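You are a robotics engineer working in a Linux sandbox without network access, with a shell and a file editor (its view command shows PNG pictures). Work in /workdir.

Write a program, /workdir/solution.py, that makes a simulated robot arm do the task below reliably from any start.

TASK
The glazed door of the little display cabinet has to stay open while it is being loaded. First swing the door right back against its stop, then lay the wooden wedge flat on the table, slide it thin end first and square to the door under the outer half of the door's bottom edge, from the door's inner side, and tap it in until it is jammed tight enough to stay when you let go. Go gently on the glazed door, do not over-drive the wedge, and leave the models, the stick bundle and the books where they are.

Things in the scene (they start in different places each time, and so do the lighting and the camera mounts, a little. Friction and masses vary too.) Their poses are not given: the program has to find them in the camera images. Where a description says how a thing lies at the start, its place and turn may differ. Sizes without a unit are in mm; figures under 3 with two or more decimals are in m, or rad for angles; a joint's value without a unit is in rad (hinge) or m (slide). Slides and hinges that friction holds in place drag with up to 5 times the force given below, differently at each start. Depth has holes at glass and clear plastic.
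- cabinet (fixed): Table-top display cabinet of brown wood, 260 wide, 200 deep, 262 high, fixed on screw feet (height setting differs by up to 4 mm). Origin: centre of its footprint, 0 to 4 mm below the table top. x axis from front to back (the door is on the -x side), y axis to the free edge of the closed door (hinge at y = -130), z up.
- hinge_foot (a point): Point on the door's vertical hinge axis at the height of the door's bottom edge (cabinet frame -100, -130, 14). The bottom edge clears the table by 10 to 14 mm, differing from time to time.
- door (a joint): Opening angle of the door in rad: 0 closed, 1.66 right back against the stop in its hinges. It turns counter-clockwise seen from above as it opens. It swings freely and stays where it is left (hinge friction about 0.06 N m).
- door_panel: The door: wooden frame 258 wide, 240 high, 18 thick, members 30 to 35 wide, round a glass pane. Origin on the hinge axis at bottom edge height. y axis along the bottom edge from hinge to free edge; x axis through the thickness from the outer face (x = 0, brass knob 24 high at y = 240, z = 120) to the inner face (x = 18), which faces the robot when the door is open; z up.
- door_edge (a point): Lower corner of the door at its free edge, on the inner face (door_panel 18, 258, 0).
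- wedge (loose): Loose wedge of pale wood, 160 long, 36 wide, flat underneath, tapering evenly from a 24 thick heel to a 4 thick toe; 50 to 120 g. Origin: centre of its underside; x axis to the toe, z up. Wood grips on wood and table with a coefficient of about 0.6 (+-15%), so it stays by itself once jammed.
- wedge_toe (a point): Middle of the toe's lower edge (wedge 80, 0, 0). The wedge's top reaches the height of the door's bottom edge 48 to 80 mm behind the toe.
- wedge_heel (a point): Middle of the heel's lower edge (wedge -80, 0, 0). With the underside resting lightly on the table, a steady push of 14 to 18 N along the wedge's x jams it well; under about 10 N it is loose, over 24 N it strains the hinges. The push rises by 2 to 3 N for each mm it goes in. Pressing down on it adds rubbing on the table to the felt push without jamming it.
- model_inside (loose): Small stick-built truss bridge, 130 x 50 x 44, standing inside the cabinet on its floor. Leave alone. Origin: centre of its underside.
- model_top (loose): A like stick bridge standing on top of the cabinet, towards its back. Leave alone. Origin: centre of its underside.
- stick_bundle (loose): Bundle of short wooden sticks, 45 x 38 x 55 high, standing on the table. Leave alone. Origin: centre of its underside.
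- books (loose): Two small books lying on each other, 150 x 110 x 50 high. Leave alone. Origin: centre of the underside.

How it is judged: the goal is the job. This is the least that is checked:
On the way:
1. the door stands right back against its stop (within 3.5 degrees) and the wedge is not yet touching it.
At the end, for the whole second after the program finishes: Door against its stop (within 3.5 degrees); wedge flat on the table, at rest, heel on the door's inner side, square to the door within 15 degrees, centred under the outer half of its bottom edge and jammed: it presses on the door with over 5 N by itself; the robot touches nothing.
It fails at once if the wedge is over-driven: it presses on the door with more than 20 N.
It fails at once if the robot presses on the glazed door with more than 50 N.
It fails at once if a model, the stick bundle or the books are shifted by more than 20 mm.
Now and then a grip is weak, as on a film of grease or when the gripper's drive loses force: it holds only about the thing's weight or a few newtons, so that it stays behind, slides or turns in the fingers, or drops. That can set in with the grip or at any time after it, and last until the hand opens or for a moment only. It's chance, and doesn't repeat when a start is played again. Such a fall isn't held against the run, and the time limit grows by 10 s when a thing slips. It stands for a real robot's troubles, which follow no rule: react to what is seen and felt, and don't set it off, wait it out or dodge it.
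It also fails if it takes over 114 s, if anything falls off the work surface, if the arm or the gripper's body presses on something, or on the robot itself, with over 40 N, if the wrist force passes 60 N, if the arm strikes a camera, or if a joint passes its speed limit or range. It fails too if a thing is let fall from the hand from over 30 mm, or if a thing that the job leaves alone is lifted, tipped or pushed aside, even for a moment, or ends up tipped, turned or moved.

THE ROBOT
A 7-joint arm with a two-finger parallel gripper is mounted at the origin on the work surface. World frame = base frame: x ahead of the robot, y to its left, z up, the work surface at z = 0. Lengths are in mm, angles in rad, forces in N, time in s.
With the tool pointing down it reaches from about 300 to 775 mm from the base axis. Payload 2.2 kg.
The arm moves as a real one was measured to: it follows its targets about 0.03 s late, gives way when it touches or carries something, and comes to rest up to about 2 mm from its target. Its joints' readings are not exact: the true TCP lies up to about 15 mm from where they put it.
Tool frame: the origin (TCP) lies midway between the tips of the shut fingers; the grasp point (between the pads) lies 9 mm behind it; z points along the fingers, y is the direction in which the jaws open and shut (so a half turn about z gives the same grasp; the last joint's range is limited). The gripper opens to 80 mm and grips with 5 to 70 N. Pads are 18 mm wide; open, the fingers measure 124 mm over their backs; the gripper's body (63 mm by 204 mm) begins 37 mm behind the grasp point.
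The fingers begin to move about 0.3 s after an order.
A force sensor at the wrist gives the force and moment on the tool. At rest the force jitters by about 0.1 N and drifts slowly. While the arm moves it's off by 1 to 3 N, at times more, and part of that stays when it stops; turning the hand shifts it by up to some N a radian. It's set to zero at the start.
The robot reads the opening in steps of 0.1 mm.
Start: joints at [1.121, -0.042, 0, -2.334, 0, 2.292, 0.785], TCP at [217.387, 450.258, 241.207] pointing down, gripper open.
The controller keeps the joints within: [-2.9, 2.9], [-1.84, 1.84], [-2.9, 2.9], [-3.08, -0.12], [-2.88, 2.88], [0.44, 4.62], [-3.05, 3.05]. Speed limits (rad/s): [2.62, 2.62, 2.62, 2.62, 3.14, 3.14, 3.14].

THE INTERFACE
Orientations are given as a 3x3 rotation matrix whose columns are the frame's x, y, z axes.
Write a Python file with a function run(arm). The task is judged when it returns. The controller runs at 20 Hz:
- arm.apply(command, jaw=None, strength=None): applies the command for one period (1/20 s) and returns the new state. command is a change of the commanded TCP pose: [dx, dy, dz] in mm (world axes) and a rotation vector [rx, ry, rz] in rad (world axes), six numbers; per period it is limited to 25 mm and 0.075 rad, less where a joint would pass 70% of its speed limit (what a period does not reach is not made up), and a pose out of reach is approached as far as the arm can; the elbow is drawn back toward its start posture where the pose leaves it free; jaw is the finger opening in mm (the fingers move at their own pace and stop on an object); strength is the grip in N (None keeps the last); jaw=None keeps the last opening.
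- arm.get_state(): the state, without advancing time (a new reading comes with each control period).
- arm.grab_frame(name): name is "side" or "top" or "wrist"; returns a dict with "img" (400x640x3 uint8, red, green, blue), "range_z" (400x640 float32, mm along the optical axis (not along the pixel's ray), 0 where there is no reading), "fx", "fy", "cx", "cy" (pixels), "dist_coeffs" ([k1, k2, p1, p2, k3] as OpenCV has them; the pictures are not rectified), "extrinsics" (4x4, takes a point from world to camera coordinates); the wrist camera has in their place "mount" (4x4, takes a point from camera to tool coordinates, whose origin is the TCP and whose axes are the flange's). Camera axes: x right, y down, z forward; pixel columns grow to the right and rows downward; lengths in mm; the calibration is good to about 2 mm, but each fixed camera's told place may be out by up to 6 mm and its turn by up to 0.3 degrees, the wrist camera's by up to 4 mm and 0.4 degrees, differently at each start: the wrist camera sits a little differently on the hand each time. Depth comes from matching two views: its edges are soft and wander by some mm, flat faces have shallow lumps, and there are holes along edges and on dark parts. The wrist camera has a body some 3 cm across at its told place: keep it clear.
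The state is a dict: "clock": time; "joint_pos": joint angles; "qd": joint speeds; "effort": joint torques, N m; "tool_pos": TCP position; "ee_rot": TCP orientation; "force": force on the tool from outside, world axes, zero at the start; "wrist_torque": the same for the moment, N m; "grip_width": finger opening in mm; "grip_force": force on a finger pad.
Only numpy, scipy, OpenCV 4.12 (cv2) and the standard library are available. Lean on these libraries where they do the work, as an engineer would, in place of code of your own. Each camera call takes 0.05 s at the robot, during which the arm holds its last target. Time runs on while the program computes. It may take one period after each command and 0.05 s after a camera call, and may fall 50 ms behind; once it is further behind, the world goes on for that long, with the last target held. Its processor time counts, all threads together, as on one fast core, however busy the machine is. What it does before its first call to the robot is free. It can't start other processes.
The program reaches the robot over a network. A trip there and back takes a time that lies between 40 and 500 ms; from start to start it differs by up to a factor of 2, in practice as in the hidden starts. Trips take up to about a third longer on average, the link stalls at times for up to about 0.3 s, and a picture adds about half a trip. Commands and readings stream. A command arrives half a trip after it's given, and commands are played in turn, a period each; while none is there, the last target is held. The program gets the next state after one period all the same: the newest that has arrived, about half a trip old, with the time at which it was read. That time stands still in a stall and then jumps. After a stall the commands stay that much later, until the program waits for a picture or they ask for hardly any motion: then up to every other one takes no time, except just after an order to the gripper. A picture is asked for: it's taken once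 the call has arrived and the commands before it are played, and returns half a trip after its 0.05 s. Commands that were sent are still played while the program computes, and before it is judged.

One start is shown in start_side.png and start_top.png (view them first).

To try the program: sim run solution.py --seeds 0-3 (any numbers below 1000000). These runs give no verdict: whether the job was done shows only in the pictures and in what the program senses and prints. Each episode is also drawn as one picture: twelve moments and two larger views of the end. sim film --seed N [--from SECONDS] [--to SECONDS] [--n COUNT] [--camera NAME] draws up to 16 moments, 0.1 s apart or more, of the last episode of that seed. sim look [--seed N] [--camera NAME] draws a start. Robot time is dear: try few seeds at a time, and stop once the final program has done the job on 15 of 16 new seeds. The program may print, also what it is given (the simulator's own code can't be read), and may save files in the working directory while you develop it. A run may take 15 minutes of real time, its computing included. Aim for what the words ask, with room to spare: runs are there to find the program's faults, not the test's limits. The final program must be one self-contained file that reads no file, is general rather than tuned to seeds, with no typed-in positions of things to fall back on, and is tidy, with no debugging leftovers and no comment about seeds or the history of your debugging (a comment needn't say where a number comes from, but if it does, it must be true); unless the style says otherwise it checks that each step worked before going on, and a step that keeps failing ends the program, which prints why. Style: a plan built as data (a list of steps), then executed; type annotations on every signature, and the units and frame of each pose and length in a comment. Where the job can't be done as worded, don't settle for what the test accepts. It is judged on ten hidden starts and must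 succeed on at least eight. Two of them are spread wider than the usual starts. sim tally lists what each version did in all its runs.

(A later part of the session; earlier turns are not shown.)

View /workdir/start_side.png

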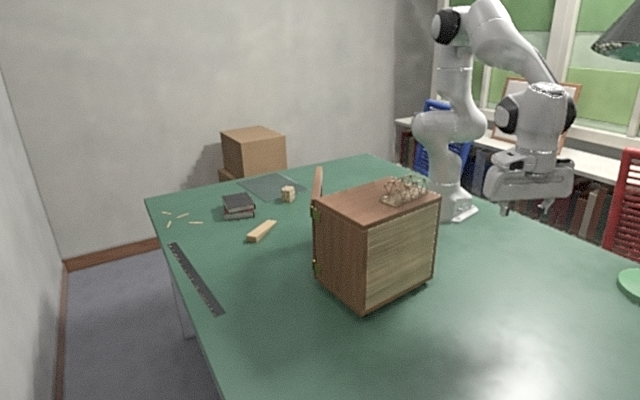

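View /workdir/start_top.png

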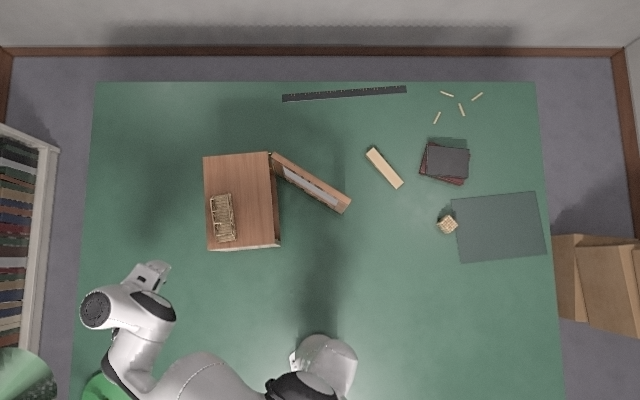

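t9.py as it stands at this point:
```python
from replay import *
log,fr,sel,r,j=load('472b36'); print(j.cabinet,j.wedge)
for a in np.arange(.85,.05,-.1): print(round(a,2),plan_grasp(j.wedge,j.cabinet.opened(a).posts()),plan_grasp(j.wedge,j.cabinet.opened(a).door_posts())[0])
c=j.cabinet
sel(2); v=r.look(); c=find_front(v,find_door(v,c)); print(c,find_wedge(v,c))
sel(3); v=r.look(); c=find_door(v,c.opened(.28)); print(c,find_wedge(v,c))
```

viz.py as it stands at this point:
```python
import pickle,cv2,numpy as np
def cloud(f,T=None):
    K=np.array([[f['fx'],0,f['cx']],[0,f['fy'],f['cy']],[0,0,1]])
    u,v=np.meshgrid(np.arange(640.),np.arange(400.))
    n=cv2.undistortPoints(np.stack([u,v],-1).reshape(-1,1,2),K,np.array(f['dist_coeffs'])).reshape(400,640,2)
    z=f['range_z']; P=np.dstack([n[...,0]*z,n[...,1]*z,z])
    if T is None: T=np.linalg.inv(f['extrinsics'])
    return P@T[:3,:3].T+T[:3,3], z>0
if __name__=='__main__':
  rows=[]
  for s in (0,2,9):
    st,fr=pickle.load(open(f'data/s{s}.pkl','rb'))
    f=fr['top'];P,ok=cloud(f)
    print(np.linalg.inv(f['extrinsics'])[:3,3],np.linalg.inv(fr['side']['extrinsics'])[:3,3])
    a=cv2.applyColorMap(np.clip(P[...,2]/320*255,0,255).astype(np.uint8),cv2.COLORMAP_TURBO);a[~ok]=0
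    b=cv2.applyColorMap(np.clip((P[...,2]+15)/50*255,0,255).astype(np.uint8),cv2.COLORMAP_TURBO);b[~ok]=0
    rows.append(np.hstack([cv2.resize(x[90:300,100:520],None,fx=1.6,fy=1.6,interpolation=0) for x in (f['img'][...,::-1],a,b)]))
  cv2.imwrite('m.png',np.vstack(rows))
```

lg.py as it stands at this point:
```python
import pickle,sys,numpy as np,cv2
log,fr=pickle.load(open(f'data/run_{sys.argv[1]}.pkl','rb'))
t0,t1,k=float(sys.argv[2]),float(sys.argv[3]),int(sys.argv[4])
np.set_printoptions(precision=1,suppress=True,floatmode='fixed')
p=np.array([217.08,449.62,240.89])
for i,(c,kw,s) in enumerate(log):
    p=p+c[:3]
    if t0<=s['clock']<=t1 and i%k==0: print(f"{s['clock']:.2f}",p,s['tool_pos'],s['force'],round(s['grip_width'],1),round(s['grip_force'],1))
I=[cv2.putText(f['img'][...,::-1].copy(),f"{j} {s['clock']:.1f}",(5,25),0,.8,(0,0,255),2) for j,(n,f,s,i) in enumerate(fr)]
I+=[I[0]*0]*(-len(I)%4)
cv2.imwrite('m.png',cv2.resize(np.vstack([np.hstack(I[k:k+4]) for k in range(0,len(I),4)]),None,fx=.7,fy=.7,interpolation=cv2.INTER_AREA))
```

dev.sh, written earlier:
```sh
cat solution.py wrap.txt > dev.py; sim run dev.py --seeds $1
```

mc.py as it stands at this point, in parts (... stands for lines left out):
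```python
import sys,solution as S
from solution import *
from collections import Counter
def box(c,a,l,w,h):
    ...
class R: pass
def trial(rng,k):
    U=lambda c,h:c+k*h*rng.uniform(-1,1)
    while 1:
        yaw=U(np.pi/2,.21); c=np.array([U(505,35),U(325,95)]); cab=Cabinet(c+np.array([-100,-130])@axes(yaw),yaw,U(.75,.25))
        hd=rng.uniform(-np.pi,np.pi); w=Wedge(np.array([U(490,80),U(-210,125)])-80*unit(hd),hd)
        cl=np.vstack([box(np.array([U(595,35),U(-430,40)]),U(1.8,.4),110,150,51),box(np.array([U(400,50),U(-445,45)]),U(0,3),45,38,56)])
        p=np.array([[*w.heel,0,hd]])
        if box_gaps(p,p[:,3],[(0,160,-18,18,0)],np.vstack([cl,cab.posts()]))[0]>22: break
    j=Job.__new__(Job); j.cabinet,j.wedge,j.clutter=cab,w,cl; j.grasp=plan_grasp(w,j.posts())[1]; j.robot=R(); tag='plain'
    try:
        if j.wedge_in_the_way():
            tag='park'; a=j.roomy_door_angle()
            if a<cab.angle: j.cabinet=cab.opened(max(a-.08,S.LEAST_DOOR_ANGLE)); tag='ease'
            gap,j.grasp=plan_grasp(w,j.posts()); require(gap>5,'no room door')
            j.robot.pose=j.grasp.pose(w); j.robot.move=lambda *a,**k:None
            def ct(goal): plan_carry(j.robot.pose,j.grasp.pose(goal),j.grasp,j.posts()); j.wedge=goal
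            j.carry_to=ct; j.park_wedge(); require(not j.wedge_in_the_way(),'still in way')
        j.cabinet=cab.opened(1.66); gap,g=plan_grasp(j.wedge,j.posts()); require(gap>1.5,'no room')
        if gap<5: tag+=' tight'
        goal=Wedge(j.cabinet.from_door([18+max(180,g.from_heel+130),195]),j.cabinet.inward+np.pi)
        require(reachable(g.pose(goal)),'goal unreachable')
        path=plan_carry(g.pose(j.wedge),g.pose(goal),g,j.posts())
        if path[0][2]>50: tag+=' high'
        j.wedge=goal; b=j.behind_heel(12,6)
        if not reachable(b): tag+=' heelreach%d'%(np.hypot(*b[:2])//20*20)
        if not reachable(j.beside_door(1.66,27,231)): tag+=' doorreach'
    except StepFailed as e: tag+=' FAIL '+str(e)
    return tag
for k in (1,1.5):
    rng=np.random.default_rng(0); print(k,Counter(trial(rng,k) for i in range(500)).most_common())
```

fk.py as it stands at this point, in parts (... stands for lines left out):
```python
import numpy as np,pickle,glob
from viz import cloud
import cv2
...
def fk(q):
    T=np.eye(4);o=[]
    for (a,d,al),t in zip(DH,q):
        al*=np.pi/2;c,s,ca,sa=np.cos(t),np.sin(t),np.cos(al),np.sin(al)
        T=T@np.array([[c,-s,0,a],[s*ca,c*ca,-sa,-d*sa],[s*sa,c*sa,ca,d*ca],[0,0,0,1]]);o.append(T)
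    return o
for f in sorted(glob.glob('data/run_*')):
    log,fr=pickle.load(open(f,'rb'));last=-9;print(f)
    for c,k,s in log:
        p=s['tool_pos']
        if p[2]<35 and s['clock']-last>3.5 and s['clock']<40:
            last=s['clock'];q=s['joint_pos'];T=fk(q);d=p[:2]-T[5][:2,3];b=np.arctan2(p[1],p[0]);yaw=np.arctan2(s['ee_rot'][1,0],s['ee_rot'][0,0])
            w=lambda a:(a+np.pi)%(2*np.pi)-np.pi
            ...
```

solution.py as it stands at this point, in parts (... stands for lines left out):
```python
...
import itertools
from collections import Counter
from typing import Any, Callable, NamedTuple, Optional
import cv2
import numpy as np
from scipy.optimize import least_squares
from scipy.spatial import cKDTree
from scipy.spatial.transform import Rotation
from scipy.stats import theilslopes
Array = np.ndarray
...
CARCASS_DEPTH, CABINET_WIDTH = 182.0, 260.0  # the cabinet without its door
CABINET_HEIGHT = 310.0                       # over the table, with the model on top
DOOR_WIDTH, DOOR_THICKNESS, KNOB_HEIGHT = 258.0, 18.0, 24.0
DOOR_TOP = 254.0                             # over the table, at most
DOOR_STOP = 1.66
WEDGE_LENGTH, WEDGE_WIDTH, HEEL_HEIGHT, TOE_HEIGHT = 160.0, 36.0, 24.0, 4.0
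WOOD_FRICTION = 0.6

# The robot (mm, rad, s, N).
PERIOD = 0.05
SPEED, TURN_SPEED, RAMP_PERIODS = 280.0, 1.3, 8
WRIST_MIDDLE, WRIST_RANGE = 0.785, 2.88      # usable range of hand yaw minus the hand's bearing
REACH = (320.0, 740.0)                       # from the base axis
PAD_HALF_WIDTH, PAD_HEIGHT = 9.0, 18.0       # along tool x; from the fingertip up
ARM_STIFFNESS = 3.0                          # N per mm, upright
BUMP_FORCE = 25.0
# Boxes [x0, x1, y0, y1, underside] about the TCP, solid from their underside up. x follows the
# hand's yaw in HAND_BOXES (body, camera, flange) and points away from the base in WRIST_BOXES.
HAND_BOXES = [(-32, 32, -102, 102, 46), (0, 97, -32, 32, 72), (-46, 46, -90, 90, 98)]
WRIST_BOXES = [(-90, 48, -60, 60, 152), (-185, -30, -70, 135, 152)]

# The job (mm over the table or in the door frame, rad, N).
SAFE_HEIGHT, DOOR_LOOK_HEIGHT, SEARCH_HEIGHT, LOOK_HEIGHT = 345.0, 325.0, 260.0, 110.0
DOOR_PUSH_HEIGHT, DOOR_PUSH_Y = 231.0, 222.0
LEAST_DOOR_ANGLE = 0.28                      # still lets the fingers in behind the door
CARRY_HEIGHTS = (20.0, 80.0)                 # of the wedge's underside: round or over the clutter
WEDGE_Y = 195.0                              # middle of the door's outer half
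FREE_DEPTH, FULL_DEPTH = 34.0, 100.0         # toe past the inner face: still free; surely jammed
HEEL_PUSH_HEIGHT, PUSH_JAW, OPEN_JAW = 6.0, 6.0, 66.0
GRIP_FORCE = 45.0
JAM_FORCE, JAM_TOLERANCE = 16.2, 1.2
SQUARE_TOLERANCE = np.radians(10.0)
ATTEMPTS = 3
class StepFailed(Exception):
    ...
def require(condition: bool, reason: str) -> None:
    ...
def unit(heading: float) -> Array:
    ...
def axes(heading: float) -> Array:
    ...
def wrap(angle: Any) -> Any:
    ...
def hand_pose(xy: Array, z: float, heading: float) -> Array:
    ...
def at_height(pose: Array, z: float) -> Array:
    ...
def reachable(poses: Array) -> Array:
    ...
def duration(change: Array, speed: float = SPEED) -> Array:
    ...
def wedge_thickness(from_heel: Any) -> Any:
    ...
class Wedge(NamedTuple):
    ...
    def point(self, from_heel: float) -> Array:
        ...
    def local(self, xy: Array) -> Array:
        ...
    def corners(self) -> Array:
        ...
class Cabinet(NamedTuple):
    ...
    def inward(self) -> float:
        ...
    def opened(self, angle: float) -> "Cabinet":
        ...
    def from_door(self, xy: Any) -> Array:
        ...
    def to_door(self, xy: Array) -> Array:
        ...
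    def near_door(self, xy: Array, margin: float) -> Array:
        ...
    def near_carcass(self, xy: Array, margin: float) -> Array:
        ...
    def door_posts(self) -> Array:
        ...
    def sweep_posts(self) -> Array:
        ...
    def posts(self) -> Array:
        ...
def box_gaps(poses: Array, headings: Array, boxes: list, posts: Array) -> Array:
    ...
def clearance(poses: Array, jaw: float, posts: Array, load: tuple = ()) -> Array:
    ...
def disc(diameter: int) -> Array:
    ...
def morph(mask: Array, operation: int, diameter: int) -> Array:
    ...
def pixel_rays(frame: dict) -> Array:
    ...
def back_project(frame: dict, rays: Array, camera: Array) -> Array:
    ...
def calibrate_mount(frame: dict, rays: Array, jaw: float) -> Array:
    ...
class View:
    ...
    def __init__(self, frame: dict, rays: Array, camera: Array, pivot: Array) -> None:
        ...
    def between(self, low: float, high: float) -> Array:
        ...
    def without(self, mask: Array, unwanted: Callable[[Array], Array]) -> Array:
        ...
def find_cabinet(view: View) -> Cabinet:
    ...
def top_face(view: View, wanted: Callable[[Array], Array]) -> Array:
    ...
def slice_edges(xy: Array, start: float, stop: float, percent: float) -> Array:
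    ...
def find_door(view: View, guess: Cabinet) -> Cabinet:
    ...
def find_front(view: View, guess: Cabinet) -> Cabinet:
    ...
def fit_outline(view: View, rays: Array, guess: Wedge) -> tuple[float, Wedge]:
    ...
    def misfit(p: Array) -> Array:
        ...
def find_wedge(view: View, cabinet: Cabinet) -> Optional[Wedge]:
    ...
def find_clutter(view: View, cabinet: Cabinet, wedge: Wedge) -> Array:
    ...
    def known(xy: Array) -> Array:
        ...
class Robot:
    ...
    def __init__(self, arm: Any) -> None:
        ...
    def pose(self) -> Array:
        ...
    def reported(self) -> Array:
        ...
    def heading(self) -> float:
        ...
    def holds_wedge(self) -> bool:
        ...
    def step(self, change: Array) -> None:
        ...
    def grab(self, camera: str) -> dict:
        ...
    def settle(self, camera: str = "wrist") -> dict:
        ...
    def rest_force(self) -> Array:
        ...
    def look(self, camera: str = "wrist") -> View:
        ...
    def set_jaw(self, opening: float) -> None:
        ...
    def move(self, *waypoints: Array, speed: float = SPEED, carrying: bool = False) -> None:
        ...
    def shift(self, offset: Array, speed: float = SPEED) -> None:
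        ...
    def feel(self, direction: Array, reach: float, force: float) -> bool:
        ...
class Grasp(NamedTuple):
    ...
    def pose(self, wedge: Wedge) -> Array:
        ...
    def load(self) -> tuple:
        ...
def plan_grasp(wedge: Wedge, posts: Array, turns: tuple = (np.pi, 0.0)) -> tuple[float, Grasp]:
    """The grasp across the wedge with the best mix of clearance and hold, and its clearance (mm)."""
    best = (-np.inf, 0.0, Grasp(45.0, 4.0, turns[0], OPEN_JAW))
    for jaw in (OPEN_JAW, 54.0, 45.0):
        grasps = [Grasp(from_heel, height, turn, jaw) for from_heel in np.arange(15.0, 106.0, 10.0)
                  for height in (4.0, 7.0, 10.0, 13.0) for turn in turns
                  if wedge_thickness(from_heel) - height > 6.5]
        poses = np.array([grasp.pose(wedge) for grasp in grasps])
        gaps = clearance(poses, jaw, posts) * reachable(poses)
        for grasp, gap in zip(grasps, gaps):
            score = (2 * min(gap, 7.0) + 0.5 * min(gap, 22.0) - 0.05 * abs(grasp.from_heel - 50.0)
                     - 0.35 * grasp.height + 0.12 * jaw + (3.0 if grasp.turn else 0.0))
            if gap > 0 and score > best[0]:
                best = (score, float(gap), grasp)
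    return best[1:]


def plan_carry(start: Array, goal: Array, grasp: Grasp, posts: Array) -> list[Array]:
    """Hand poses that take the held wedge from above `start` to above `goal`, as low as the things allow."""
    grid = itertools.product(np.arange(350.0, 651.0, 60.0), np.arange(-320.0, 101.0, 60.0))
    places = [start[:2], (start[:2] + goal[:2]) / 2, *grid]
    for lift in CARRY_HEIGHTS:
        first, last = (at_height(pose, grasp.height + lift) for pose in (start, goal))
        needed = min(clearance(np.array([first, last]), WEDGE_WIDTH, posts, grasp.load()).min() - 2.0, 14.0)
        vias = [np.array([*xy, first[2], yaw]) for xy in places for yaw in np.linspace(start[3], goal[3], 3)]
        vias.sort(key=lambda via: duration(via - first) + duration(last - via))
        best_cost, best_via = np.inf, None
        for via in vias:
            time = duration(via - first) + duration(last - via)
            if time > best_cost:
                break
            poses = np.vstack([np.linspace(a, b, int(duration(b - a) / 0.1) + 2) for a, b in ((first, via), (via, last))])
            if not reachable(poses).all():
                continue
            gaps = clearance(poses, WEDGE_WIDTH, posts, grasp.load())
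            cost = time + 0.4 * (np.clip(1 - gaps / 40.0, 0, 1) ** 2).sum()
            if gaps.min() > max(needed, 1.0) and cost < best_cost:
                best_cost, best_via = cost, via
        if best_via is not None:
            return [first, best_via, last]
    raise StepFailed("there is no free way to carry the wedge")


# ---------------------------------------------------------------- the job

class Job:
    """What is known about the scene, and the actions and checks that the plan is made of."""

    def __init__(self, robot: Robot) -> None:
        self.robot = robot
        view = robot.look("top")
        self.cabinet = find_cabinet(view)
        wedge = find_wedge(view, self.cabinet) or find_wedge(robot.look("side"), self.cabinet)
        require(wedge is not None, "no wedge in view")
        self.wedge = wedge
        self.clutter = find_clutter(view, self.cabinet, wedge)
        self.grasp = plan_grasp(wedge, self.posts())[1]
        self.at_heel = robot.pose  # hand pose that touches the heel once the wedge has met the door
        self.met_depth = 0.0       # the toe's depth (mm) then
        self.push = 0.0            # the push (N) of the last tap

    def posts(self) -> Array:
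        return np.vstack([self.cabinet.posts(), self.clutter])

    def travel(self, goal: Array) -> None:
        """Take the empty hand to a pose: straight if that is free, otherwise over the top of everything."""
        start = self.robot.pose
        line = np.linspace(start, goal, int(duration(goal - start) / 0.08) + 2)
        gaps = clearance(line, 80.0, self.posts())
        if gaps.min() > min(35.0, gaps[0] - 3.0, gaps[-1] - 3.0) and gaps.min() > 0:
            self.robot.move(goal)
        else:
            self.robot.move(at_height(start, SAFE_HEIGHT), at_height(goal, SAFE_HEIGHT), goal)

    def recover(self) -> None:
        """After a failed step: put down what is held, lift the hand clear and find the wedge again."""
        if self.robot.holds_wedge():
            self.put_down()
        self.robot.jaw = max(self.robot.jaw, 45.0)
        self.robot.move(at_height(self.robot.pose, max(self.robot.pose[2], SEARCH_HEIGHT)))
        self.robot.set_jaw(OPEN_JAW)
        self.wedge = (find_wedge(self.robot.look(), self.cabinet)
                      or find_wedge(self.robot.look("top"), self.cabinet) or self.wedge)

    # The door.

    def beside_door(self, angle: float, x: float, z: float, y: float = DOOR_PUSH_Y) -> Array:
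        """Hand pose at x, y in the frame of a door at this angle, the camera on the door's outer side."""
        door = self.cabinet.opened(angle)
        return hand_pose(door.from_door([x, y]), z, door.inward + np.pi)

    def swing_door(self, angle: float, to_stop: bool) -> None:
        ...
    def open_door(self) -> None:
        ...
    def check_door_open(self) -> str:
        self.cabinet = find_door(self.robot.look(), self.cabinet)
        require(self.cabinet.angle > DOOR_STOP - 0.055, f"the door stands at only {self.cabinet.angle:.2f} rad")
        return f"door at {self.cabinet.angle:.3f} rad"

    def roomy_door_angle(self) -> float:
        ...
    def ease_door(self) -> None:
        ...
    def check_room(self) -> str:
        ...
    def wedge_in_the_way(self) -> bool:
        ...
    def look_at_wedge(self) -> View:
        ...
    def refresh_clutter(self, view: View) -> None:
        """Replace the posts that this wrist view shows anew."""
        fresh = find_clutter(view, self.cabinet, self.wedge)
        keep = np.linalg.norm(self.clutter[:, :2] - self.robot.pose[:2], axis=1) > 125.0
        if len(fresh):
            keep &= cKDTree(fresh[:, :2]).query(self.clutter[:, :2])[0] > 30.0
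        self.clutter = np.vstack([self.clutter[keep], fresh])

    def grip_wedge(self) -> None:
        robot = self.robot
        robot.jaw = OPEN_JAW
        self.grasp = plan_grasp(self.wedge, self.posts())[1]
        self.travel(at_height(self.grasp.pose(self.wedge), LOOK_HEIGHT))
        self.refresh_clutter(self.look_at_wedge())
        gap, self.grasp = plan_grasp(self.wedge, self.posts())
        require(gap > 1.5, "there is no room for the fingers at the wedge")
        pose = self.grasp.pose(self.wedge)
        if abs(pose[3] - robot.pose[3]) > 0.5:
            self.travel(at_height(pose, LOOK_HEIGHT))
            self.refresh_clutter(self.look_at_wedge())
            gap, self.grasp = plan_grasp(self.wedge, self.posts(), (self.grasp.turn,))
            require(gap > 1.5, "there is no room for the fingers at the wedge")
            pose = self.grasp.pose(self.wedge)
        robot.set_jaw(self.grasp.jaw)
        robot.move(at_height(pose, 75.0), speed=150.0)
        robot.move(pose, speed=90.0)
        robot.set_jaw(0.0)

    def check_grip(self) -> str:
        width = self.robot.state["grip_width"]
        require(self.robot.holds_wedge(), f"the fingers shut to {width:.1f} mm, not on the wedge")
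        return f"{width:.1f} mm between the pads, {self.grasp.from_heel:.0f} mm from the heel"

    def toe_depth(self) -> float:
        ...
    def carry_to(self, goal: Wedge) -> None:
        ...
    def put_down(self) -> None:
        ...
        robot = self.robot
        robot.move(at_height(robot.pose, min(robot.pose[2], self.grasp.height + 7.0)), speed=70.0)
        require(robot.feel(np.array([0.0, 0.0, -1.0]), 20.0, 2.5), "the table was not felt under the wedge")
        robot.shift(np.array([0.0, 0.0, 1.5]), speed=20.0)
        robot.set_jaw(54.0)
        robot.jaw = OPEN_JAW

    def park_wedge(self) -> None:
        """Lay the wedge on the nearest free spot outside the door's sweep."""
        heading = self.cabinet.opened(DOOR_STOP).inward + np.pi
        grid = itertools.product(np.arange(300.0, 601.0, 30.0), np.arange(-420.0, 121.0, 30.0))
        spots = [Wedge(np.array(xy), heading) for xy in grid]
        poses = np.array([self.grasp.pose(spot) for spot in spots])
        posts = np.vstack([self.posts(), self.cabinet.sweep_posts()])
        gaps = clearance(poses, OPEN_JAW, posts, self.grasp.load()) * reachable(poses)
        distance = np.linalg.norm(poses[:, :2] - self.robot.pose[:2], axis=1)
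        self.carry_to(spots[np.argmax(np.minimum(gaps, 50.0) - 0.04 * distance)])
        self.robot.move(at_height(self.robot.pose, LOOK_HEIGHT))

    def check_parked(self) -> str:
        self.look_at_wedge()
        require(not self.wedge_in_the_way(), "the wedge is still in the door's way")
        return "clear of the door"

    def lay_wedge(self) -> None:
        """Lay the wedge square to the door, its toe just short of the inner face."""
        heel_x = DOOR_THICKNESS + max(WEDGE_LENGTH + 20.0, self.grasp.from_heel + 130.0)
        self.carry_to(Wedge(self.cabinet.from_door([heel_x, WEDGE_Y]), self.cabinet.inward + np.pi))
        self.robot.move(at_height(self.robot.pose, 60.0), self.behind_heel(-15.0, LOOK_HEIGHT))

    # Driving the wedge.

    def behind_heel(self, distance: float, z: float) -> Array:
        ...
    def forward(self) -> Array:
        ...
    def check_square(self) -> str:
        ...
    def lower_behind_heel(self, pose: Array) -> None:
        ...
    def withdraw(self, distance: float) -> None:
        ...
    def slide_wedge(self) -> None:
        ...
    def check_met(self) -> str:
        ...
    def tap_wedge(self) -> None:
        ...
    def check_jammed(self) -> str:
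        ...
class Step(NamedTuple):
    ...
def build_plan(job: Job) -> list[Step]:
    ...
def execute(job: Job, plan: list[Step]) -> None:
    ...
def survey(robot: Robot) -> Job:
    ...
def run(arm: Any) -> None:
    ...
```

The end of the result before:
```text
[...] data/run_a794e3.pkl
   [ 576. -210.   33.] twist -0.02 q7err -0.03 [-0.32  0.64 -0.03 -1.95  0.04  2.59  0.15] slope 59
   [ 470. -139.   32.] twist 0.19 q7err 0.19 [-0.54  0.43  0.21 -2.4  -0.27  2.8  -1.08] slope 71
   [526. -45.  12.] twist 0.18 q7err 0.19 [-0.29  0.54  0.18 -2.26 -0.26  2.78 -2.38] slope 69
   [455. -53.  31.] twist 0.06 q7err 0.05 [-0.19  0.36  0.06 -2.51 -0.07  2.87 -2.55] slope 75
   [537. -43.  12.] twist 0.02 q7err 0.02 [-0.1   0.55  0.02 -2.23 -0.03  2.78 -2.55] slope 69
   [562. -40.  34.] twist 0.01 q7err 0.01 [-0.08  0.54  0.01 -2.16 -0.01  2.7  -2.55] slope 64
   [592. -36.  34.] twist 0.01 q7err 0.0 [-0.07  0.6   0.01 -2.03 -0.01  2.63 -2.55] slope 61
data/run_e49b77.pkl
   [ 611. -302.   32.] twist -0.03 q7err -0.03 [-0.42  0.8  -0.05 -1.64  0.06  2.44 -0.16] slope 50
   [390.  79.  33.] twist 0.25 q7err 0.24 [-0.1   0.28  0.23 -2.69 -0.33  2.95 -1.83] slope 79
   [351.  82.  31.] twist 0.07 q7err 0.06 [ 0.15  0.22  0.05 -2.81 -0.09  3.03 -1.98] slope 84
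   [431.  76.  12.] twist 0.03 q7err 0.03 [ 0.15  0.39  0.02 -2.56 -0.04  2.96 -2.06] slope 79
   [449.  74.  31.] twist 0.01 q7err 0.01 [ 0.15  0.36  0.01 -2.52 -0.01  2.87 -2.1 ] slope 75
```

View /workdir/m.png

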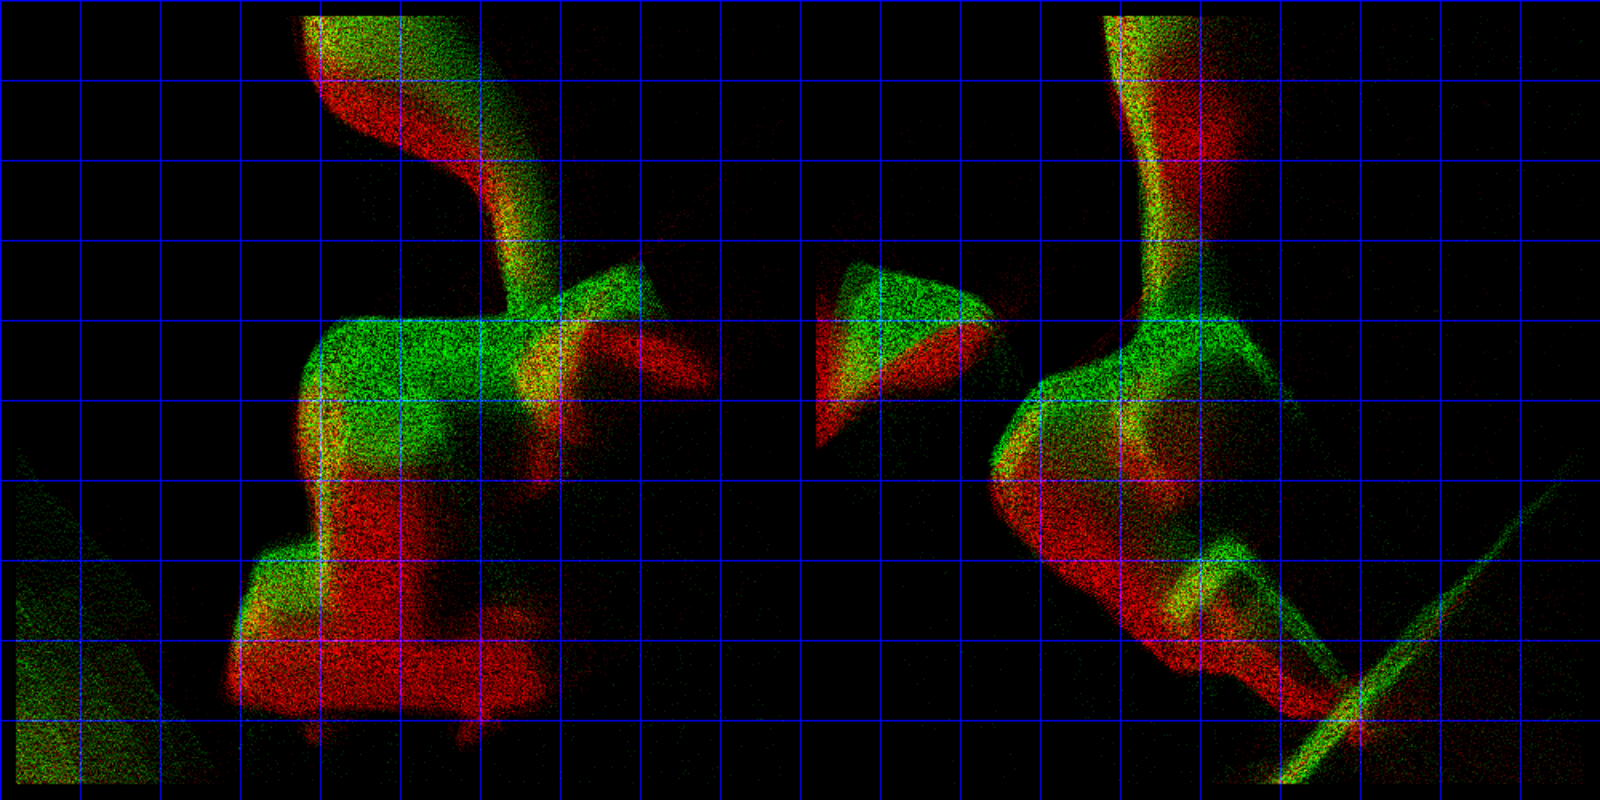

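```bash
cd /workdir; python3 - <<'E'
s=open('solution.py').read()
def rep(a,b):
    global s
    assert a in s,a
    s=s.replace(a,b)
rep("(-185, -30, -70, 135, 152)]","(-142, -30, -70, 136, 152), (-175, -30, -70, 110, 152)]")
rep("0.785, 2.88 ","0.785, 2.93 ")
rep("REACH = (320.0, 740.0)","REACH = (305.0, 760.0)")
rep("LEAST_DOOR_ANGLE = 0.28","LEAST_DOOR_ANGLE = 0.24")
rep("np.arange(15.0, 106.0, 10.0)","np.arange(15.0, 126.0, 10.0)")
rep("for height in (4.0, 7.0, 10.0, 13.0)","for height in (2.0, 4.0, 7.0, 10.0, 13.0)")
rep("- height > 6.5]","- height > 6.3]")
rep("0.35 * grasp.height","0.35 * abs(grasp.height - 4.0)")
rep("places = [start[:2], (start[:2] + goal[:2]) / 2, *grid]","ring = [start[:2] + 70.0 * unit(heading) for heading in np.arange(12) * np.pi / 6]\n    places = [start[:2], (start[:2] + goal[:2]) / 2, *ring, *grid]")
rep('''        heel_x = DOOR_THICKNESS + max(WEDGE_LENGTH + 20.0, self.grasp.from_heel + 130.0)
        self.carry_to(Wedge(self.cabinet.from_door([heel_x, WEDGE_Y]), self.cabinet.inward + np.pi))
''','''        self.carry_to(self.laid_wedge(self.grasp.from_heel))
''')
rep('''    def lay_wedge(self) -> None:
        """Lay the wedge square to the door, its toe just short of the inner face."""
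''','''    def laid_wedge(self, from_heel: float) -> Wedge:
        """The wedge square to the open door, its toe short of it, with room for a hand this far (mm) from the heel."""
        door = self.cabinet.opened(DOOR_STOP)
        heel_x = DOOR_THICKNESS + max(WEDGE_LENGTH + 20.0, from_heel + 130.0)
        return Wedge(door.from_door([heel_x, WEDGE_Y]), door.inward + np.pi)

    def lay_wedge(self) -> None:
''')
rep('''        require(self.cabinet.angle > DOOR_STOP - 0.055, f"the door stands at only {self.cabinet.angle:.2f} rad")
        return f"door at {self.cabinet.angle:.3f} rad"''','''        angle = self.cabinet.angle
        require(angle > DOOR_STOP - 0.045, f"the door stands at only {angle:.2f} rad")
        self.cabinet = Cabinet(self.cabinet.hinge, self.cabinet.inward - DOOR_STOP, DOOR_STOP)
        return f"door at {angle:.3f} rad"''')
a=s.index("    def grip_wedge"); b=s.index("    def check_grip")
s=s[:a]+'''    def choose_grasp(self, turns: tuple) -> Array:
        """Plan the grasp; returns its hand pose."""
        gap, self.grasp = plan_grasp(self.wedge, self.posts(), turns)
        require(gap > 1.5, "there is no room for the fingers at the wedge")
        return self.grasp.pose(self.wedge)

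    def grip_wedge(self) -> None:
        robot, laid = self.robot, self.laid_wedge(0.0)
        turns = tuple(turn for turn in (np.pi, 0.0) if reachable(self.grasp._replace(turn=turn).pose(laid)))
        require(len(turns) > 0, "the place before the door is out of reach")
        robot.jaw = OPEN_JAW
        self.grasp = plan_grasp(self.wedge, self.cabinet.posts(), turns)[1]
        self.travel(at_height(self.grasp.pose(self.wedge), LOOK_HEIGHT))
        self.refresh_clutter(self.look_at_wedge())
        pose = self.choose_grasp(turns)
        if abs(pose[3] - robot.pose[3]) > 0.5:
            self.travel(at_height(pose, LOOK_HEIGHT))
            self.refresh_clutter(self.look_at_wedge())
            pose = self.choose_grasp((self.grasp.turn,))
        robot.set_jaw(self.grasp.jaw)
        robot.move(at_height(pose, 75.0), speed=150.0)
        robot.move(pose, speed=90.0)
        robot.set_jaw(0.0)

'''+s[b:]
open('solution.py','w').write(s)
E
python3 - <<'E'
s=open('/workdir/mc.py').read()
s=s.replace("gap,g=plan_grasp(j.wedge,j.posts());","turns=tuple(t for t in (np.pi,0.) if reachable(j.grasp._replace(turn=t).pose(j.laid_wedge(0)))); gap,g=plan_grasp(j.wedge,j.posts(),turns);")
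s=s.replace("tag+=' FAIL '+str(e)","tag+=' FAIL '+str(e); print(k,tag,cab,w,j.wedge,j.grasp,j.cabinet.angle)").replace("range(500)","range(800)")
open('/workdir/mc.py','w').write("import numpy as np;np.set_printoptions(precision=0,legacy='1.25')\n"+s)
E
OPENBLAS_NUM_THREADS=1 python3 mc.py; python3 t9.py | head -9
python3 - <<'E'
from viz import *
st,fr=pickle.load(open('data/s0.pkl','rb'))
for n in('top','side'):
    P,ok=cloud(fr[n]);I=fr[n]['img'].astype(int);m=ok&(P[...,2]>300)&(P[...,2]<800)&(I[...,1]>I[...,0]+8)&(abs(P[...,0])<500)&(abs(P[...,1]-600)<400)
    print(n,m.sum(),np.percentile(P[m],[2,50,98],axis=0).round())
E
```

```text
1 ease FAIL still in way Cabinet(hinge=array([620., 181.]), yaw=1.7780361790191557, angle=0.7403388705595381) Wedge(heel=array([ 543., -202.]), heading=1.3757085534990008) Wedge(heel=array([300., -90.]), heading=6.5796288326089485) Grasp(from_heel=45.0, height=4.0, turn=3.141592653589793, jaw=66.0) 0.30033887055953806
1 plain FAIL no room Cabinet(hinge=array([638., 236.]), yaw=1.4064324062084, angle=0.6193832292334948) Wedge(heel=array([ 485., -356.]), heading=0.43697337704276684) Wedge(heel=array([ 485., -356.]), heading=0.43697337704276684) Grasp(from_heel=85.0, height=7.0, turn=0.0, jaw=45.0) 1.66
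1 ease FAIL still in way Cabinet(hinge=array([611., 147.]), yaw=1.6640354975256684, angle=0.6709346078465365) Wedge(heel=array([ 465., -119.]), heading=0.2893131026126894) Wedge(heel=array([ 450., -120.]), heading=6.465628151115461) Grasp(from_heel=115.0, height=2.0, turn=3.141592653589793, jaw=66.0) 0.24
1 ease FAIL there is no free way to carry the wedge Cabinet(hinge=array([615., 161.]), yaw=1.7366201840423359, angle=0.7861144473031974) Wedge(heel=array([515., -95.]), heading=-1.2401742662600057) Wedge(heel=array([515., -95.]), heading=-1.2401742662600057) Grasp(from_heel=95.0, height=4.0, turn=3.141592653589793, jaw=66.0) 0.46611444730319734
1 [('plain', 739), ('ease', 29), ('park', 23), ('ease FAIL still in way', 2), ('plain tight', 2), ('plain heelreach300', 1), ('plain FAIL no room', 1), ('ease FAIL there is no free way to carry the wedge', 1), ('plain heelreach280', 1), ('plain heelreach260', 1)]
1.5 ease FAIL still in way Cabinet(hinge=array([617.,  89.]), yaw=1.4899463119084222, angle=0.7419441000551102) Wedge(heel=array([595.,  10.]), heading=-1.9392509639264193) Wedge(heel=array([ 420., -120.]), heading=6.291538965498216) Grasp(from_heel=125.0, height=2.0, turn=3.141592653589793, jaw=66.0) 0.24
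1.5 ease FAIL no room door Cabinet(hinge=array([599., 108.]), yaw=1.7106550828910543, angle=0.6314019117698046) Wedge(heel=array([490., -62.]), heading=0.2893131026126894) Wedge(heel=array([490., -62.]), heading=0.2893131026126894) Grasp(from_heel=45.0, height=4.0, turn=3.141592653589793, jaw=66.0) 0.24
1.5 ease FAIL still in way Cabinet(hinge=array([611.,  74.]), yaw=1.4405860508226696, angle=0.38117104643391053) Wedge(heel=array([407., -53.]), heading=-1.3868192269963986) Wedge(heel=array([ 300., -150.]), heading=6.242178704412463) Grasp(from_heel=115.0, height=2.0, turn=3.141592653589793, jaw=66.0) 0.24
1.5 ease FAIL still in way Cabinet(hinge=array([625.,  81.]), yaw=1.547582549491408, angle=0.6724875012065037) Wedge(heel=array([ 441., -184.]), heading=0.9767448835164849) Wedge(heel=array([ 330., -180.]), heading=6.3491752030812005) Grasp(from_heel=15.0, height=4.0, turn=3.141592653589793, jaw=66.0) 0.24
1.5 [('plain', 659), ('park', 57), ('ease', 47), ('plain doorreach', 12), ('plain tight', 5), ('ease FAIL still in way', 3), ('plain heelreach520', 3), ('plain heelreach260', 2), ('plain heelreach540', 2), ('plain heelreach500', 2), ('plain heelreach280', 2), ('ease heelreach480', 1), ('ease FAIL no room door', 1), ('ease heelreach280', 1), ('plain heelreach460', 1), ('park heelreach300', 1), ('park heelreach280', 1)]
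Cabinet(hinge=array([593.8, 148.9]), yaw=np.float64(1.68482069041122), angle=np.float64(0.8303727944454121)) Wedge(heel=array([557.5, -18.4]), heading=np.float64(4.227956618173361))
0.85 (0.0, Grasp(from_heel=45.0, height=4.0, turn=3.141592653589793, jaw=66.0)) 0.0
0.75 (0.0, Grasp(from_heel=45.0, height=4.0, turn=3.141592653589793, jaw=66.0)) 0.0
0.65 (0.0, Grasp(from_heel=45.0, height=4.0, turn=3.141592653589793, jaw=66.0)) 0.0
0.55 (0.0, Grasp(from_heel=45.0, height=4.0, turn=3.141592653589793, jaw=66.0)) 0.0
0.45 (0.0, Grasp(from_heel=45.0, height=4.0, turn=3.141592653589793, jaw=66.0)) 0.0
0.35 (4.0, Grasp(from_heel=np.float64(115.0), height=2.0, turn=3.141592653589793, jaw=66.0)) 4.0
0.25 (17.593955993652344, Grasp(from_heel=np.float64(115.0), height=2.0, turn=3.141592653589793, jaw=66.0)) 17.593955993652344
0.15 (23.992843627929688, Grasp(from_heel=np.float64(95.0), height=4.0, turn=3.141592653589793, jaw=66.0)) 23.992843627929688
top 945 [[ 75. 388. 465.]
 [137. 488. 630.]
 [167. 507. 646.]]
side 324 [[-74. 232. 552.]
 [ 78. 508. 598.]
 [131. 536. 636.]]
```

```bash
cd /workdir; cat > lamp.py <<'E'
exec(open('fk.py').read().split('for f in sorted')[0])
from scipy.spatial import cKDTree
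for f in sorted(glob.glob('data/run_*')):
    log,fr=pickle.load(open(f,'rb'));F=fr[1][1];P,ok=cloud(F);I=F['img'].astype(int)
    m=ok&(P[...,2]>520)&(P[...,2]<800)&(I[...,1]>I[...,0]+8)&(P[...,1]>420)&(P[...,0]<200); m=cv2.erode(m.astype(np.uint8),np.ones((3,3)))>0
    L=P[m]; 
    if not len(L): print(f,'none');continue
    t=cKDTree(L);o=[]
    for c,k,s in log[:70:6]:
        T=fk(s['joint_pos']); pts=[T[4]@[0,y,z,1] for y,z in((80,0),(0,0),(70,-100))]+[T[5]@[88,30,0,1]]
        o.append(int(t.query(np.array(pts)[:,:3])[0].min()-52))
    print(f,np.percentile(L,[0,100],axis=0).round().tolist(),o)
E
python3 lamp.py; sim film --seed 11 --from 0.5 --to 3 --n 6 --camera top
```

View /workdir/pics/part_3_11.png

```text
data/run_1b9c59.pkl [[85.0, 462.0, 602.0], [161.0, 521.0, 650.0]] [94, 93, 55, 32, 61, 97, 135, 173, 215, 251, 255, 259]
data/run_279995.pkl [[97.0, 471.0, 605.0], [169.0, 511.0, 649.0]] [97, 96, 53, 41, 71, 105, 145, 185, 227, 256, 257, 264]
data/run_472b36.pkl [[101.0, 473.0, 605.0], [174.0, 547.0, 669.0]] [92, 92, 62, 43, 79, 127, 173, 222, 271, 324, 363, 373]
data/run_4ac3b0.pkl [[98.0, 470.0, 609.0], [169.0, 534.0, 660.0]] [92, 92, 57, 39, 73, 116, 164, 214, 265, 307, 346, 360]
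data/run_a794e3.pkl [[75.0, 468.0, 606.0], [165.0, 539.0, 680.0]] [97, 96, 45, 49, 91, 136, 184, 234, 286, 322, 331, 335]
data/run_e49b77.pkl [[72.0, 470.0, 596.0], [158.0, 536.0, 679.0]] [98, 97, 60, 38, 62, 90, 120, 152, 184, 217, 235, 235]
picture: /workdir/pics/part_3_11.png
```

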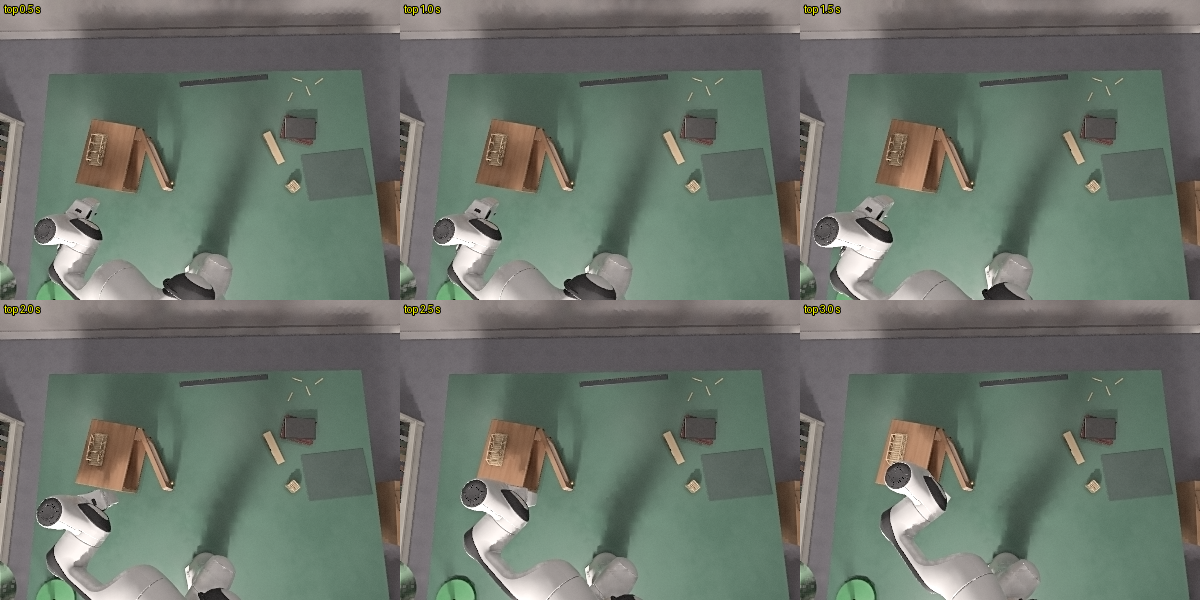

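```bash
cd /workdir; python3 - <<'E'
s=open('solution.py').read()
def rep(a,b):
    global s
    assert a in s,a
    s=s.replace(a,b)
a=s.index("    def park_wedge"); b=s.index("    def check_parked")
s=s[:a]+'''    def park_wedge(self) -> None:
        """Lay the wedge on a near, free spot outside the door's sweep."""
        grid = itertools.product(np.arange(300.0, 601.0, 30.0), np.arange(-420.0, 121.0, 30.0))
        spots = [Wedge(np.array(xy), heading) for xy in grid for heading in (self.wedge.heading, self.laid_wedge().heading)]
        poses = np.array([self.grasp.pose(spot) for spot in spots])
        posts = np.vstack([self.posts(), self.cabinet.opened(DOOR_STOP).door_posts()])
        gaps = np.minimum(clearance(poses, OPEN_JAW, posts, self.grasp.load()),
                          box_gaps(poses, poses[:, 3], list(self.grasp.load()), self.cabinet.sweep_posts()))
        within_reach = reachable(poses) & np.array([np.hypot(*spot.point(50.0)) > REACH[0] + 40 for spot in spots])
        score = np.minimum(gaps, 55.0) * within_reach - 5.0 * duration(poses - self.robot.pose)
        self.carry_to(spots[np.argmax(score)])
        self.robot.move(at_height(self.robot.pose, LOOK_HEIGHT))

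'''+s[b:]
rep('''    def laid_wedge(self, from_heel: float) -> Wedge:
        """The wedge square to the open door, its toe short of it, with room for a hand this far (mm) from the heel."""
''','''    def laid_wedge(self) -> Wedge:
        """The wedge square to the open door, with its toe short of it and room for the hand and its camera."""
''')
rep("from_heel + 130.0)","self.grasp.from_heel + (85.0 if self.grasp.turn else 130.0))")
rep("self.laid_wedge(self.grasp.from_heel)","self.laid_wedge()")
rep("self.laid_wedge(0.0)","self.laid_wedge()")
rep('''    # The door.
''','''    def raise_hand(self) -> None:
        """Rise from the start pose, drawing toward the base to stay clear of the lamp beside it."""
        pose = self.robot.pose
        inward = -80.0 * pose[:2] / np.hypot(*pose[:2])
        self.robot.move(at_height(pose + (*inward, 0.0, 0.0), SAFE_HEIGHT))

    def check_raised(self) -> str:
        self.robot.settle()
        height = self.robot.reported[2]
        require(height > SAFE_HEIGHT - 10.0, f"the hand is only {height:.0f} mm up")
        return f"{height:.0f} mm up"

    # The door.
''')
rep("    plan = []\n",'''    plan = [Step("raise the hand", job.raise_hand, job.check_raised)]\n''')
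open('solution.py','w').write(s)
s=open('mc.py').read()
s=s.replace("j.laid_wedge(0)","j.laid_wedge()").replace("goal=Wedge(j.cabinet.from_door([18+max(180,g.from_heel+130),195]),j.cabinet.inward+np.pi)","j.grasp=g; goal=j.laid_wedge()")
open('mc.py','w').write(s)
E
OPENBLAS_NUM_THREADS=1 python3 mc.py; sh dev.sh 9-9
```

```text
1 plain FAIL no room Cabinet(hinge=array([638., 236.]), yaw=1.4064324062084, angle=0.6193832292334948) Wedge(heel=array([ 485., -356.]), heading=0.43697337704276684) Wedge(heel=array([ 485., -356.]), heading=0.43697337704276684) Grasp(from_heel=85.0, height=7.0, turn=0.0, jaw=45.0) 1.66
1 [('plain', 742), ('ease', 32), ('park', 23), ('plain tight', 2), ('plain FAIL no room', 1)]
1.5 ease FAIL no room door Cabinet(hinge=array([599., 108.]), yaw=1.7106550828910543, angle=0.6314019117698046) Wedge(heel=array([490., -62.]), heading=0.2893131026126894) Wedge(heel=array([490., -62.]), heading=0.2893131026126894) Grasp(from_heel=45.0, height=4.0, turn=3.141592653589793, jaw=66.0) 0.24
1.5 plain FAIL there is no free way to carry the wedge Cabinet(hinge=array([556., 293.]), yaw=1.2746597373365478, angle=1.0246762016649547) Wedge(heel=array([ 524., -110.]), heading=-0.6102466983840857) Wedge(heel=array([ 524., -110.]), heading=-0.6102466983840857) Grasp(from_heel=55.0, height=4.0, turn=3.141592653589793, jaw=66.0) 1.66
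1.5 [('plain', 663), ('park', 57), ('ease', 50), ('plain doorreach', 12), ('plain tight', 5), ('plain heelreach520', 3), ('plain heelreach540', 2), ('plain heelreach500', 2), ('ease heelreach480', 1), ('ease FAIL no room door', 1), ('ease heelreach280', 1), ('plain FAIL there is no free way to carry the wedge', 1), ('park heelreach300', 1), ('park heelreach280', 1)]
seed 9: ran (76.07 s, 0.21 s of it while the program computed)
  peaks (forces smoothed over 0.04 s; joint_speed as a share of its limit): {'wrist_N': 16.33, 'joint_speed': 0.45}
  printed:
      2.1 s  raise the hand: 345 mm up
     11.1 s  ease the door away from the wedge: door at 0.24 rad, 14 mm from the hand at the wedge
     17.7 s  grip the wedge to clear it away: 35.1 mm between the pads, 125 mm from the heel
     24.6 s  park the wedge: clear of the door
     38.7 s  swing the door to its stop: door at 1.661 rad
     44.3 s  grip the wedge: 35.6 mm between the pads, 45 mm from the heel
     52.3 s  lay the wedge before the door: skew 0.4 deg, 194 mm from the hinge, toe -23.4 mm in
     62.8 s  slide the wedge under the door: skew 0.3 deg, 194 mm from the hinge, toe 70.6 mm in
     74.6 s  tap the wedge tight: last tap 16.1 N, skew -1.1 deg, 196 mm from the hinge, toe 72.0 mm in
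    Done: the door is wedged open.
    log 472b36
seed 9 drawn, picture: /workdir/pics/film_20_9.png
1 run
```

View /workdir/pics/film_20_9.png

```bash
cd /workdir; python3 lg.py 472b36 15.5 24 6; sim film --seed 9 --from 15 --to 33 --n 12 --camera top
```

View /workdir/pics/part_4_9.png

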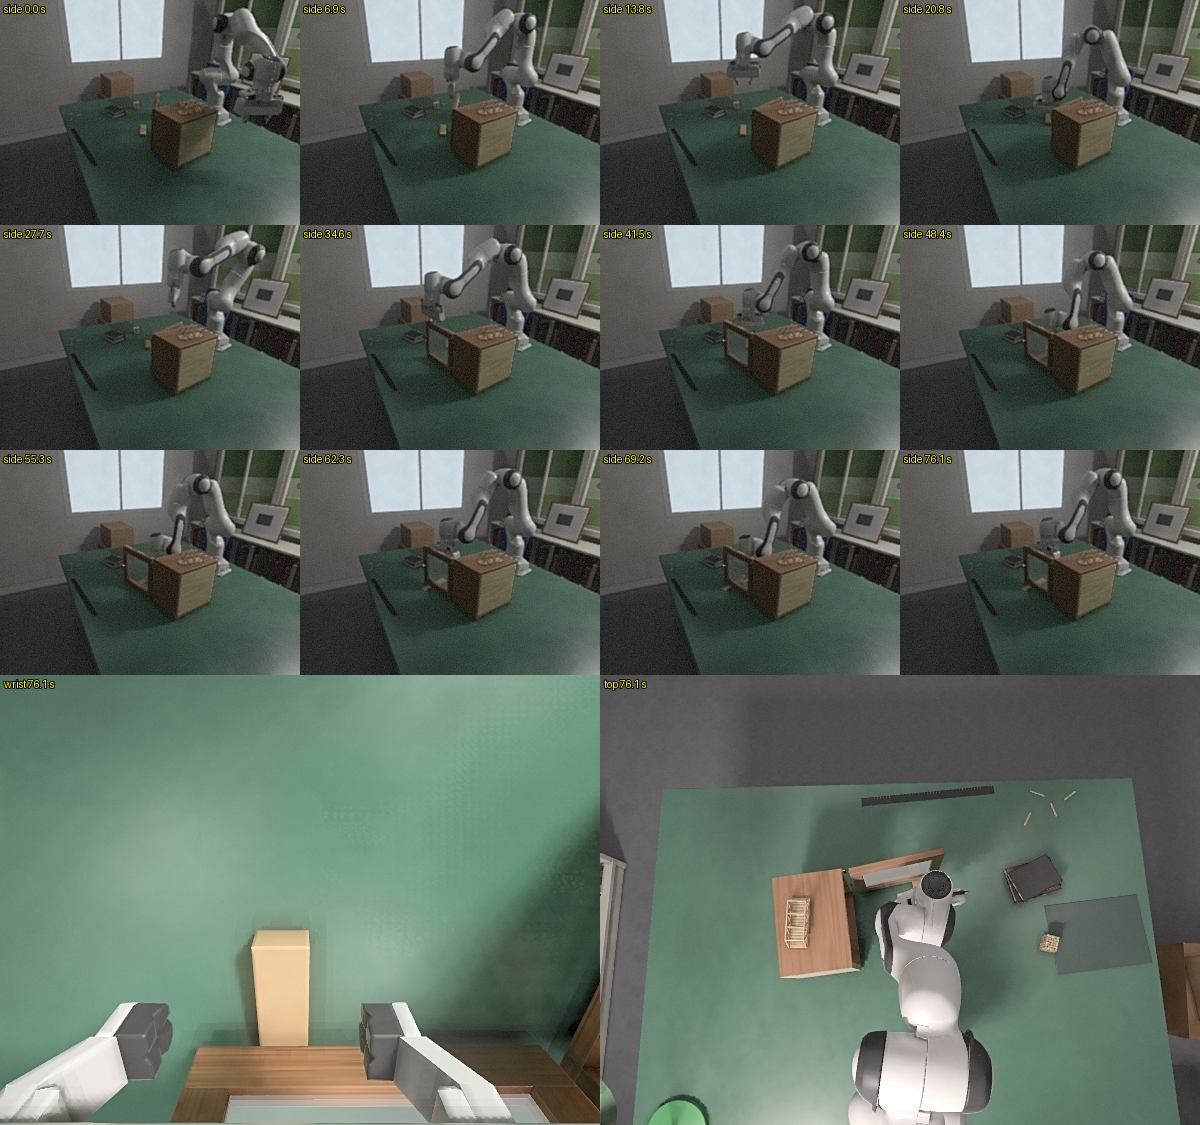

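```text
15.69 [ 499.7 -128.9   73.9] [ 498.7 -127.9   81.1] [-0.1 -0.2 -0.3] 66.0 0.0
15.99 [ 499.7 -128.9   49.7] [ 498.1 -127.5   71.0] [-0.1  0.5  0.1] 66.0 0.0
16.29 [ 499.7 -128.9   23.9] [ 498.1 -127.9   45.5] [-0.4 -0.3  0.6] 66.0 0.0
16.59 [ 499.7 -128.9    9.5] [ 498.2 -127.9   20.1] [ 0.3 -0.0 -0.7] 66.0 0.0
16.89 [ 499.7 -128.9    8.9] [ 498.8 -127.7    9.1] [ 0.1 -0.4 -0.4] 66.0 0.0
17.18 [ 499.7 -128.9    8.9] [ 499.0 -128.0    9.1] [-0.1 -0.4 -0.2] 65.3 0.0
17.49 [ 499.7 -128.9    8.9] [ 499.1 -128.0    9.0] [-0.0 -0.5 -0.1] 37.0 0.1
17.79 [ 499.7 -128.9   10.2] [ 499.1 -128.0    9.0] [-1.0 -0.1  1.8] 35.1 44.9
18.09 [ 499.7 -128.9   22.7] [ 499.6 -128.2   10.0] [-0.4 -0.2 -1.9] 35.1 44.9
18.39 [ 499.2 -130.0   28.9] [ 500.6 -128.4   24.7] [-0.3 -0.1 -0.5] 35.1 44.9
18.69 [ 486.7 -160.0   28.9] [ 499.0 -130.5   27.9] [ 1.1  0.4 -1.0] 35.1 44.9
18.99 [ 471.4 -196.7   28.9] [ 483.1 -169.0   28.1] [-0.7  0.3 -1.0] 35.1 44.9
19.29 [ 459.5 -208.6   28.9] [ 470.2 -199.6   28.0] [-0.3 -0.6 -0.9] 35.1 44.9
19.59 [ 416.6 -243.9   28.9] [ 455.3 -211.6   27.6] [-0.0 -0.9 -1.3] 35.1 44.9
19.89 [ 394.5 -262.0   28.9] [ 408.1 -251.4   28.0] [-1.5 -1.4 -0.7] 35.1 44.9
20.19 [ 394.5 -262.0   19.2] [ 394.1 -261.9   28.0] [ 0.0 -0.4 -1.3] 35.1 44.9
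20.86 [ 394.5 -262.0   15.9] [ 394.3 -261.1   15.2] [ 0.1 -0.1 -1.0] 35.1 44.9
21.16 [ 394.5 -262.0   12.3] [ 394.3 -261.0   15.2] [-0.0 -0.2 -1.1] 35.1 44.9
21.46 [ 394.5 -262.0    9.7] [ 393.5 -260.5   12.0] [-0.5 -0.1 -1.2] 35.1 44.9
21.76 [ 394.5 -262.0    7.3] [ 393.6 -260.5    9.5] [-0.5 -0.1 -1.2] 35.1 44.9
22.42 [ 394.5 -262.0    6.4] [ 393.6 -260.6    8.4] [-1.7  1.0  4.2] 35.1 44.9
22.72 [ 394.5 -262.0    7.9] [ 393.6 -260.6    8.4] [-1.8  1.0  4.3] 35.1 44.9
23.02 [ 394.5 -262.0    7.9] [ 393.7 -260.7    8.4] [-2.1  1.2  3.7] 35.1 44.9
23.32 [ 394.5 -262.0    7.9] [ 394.0 -260.8    8.6] [-0.1 -0.0 -0.2] 45.3 0.0
23.62 [ 394.5 -262.0   24.9] [ 394.0 -260.9    8.6] [ 0.0  0.1 -0.2] 54.0 0.0
23.92 [ 394.5 -262.0   91.4] [ 396.9 -262.3   32.7] [ 0.0  0.8 -1.7] 54.0 0.0
picture: /workdir/pics/part_4_9.png
```

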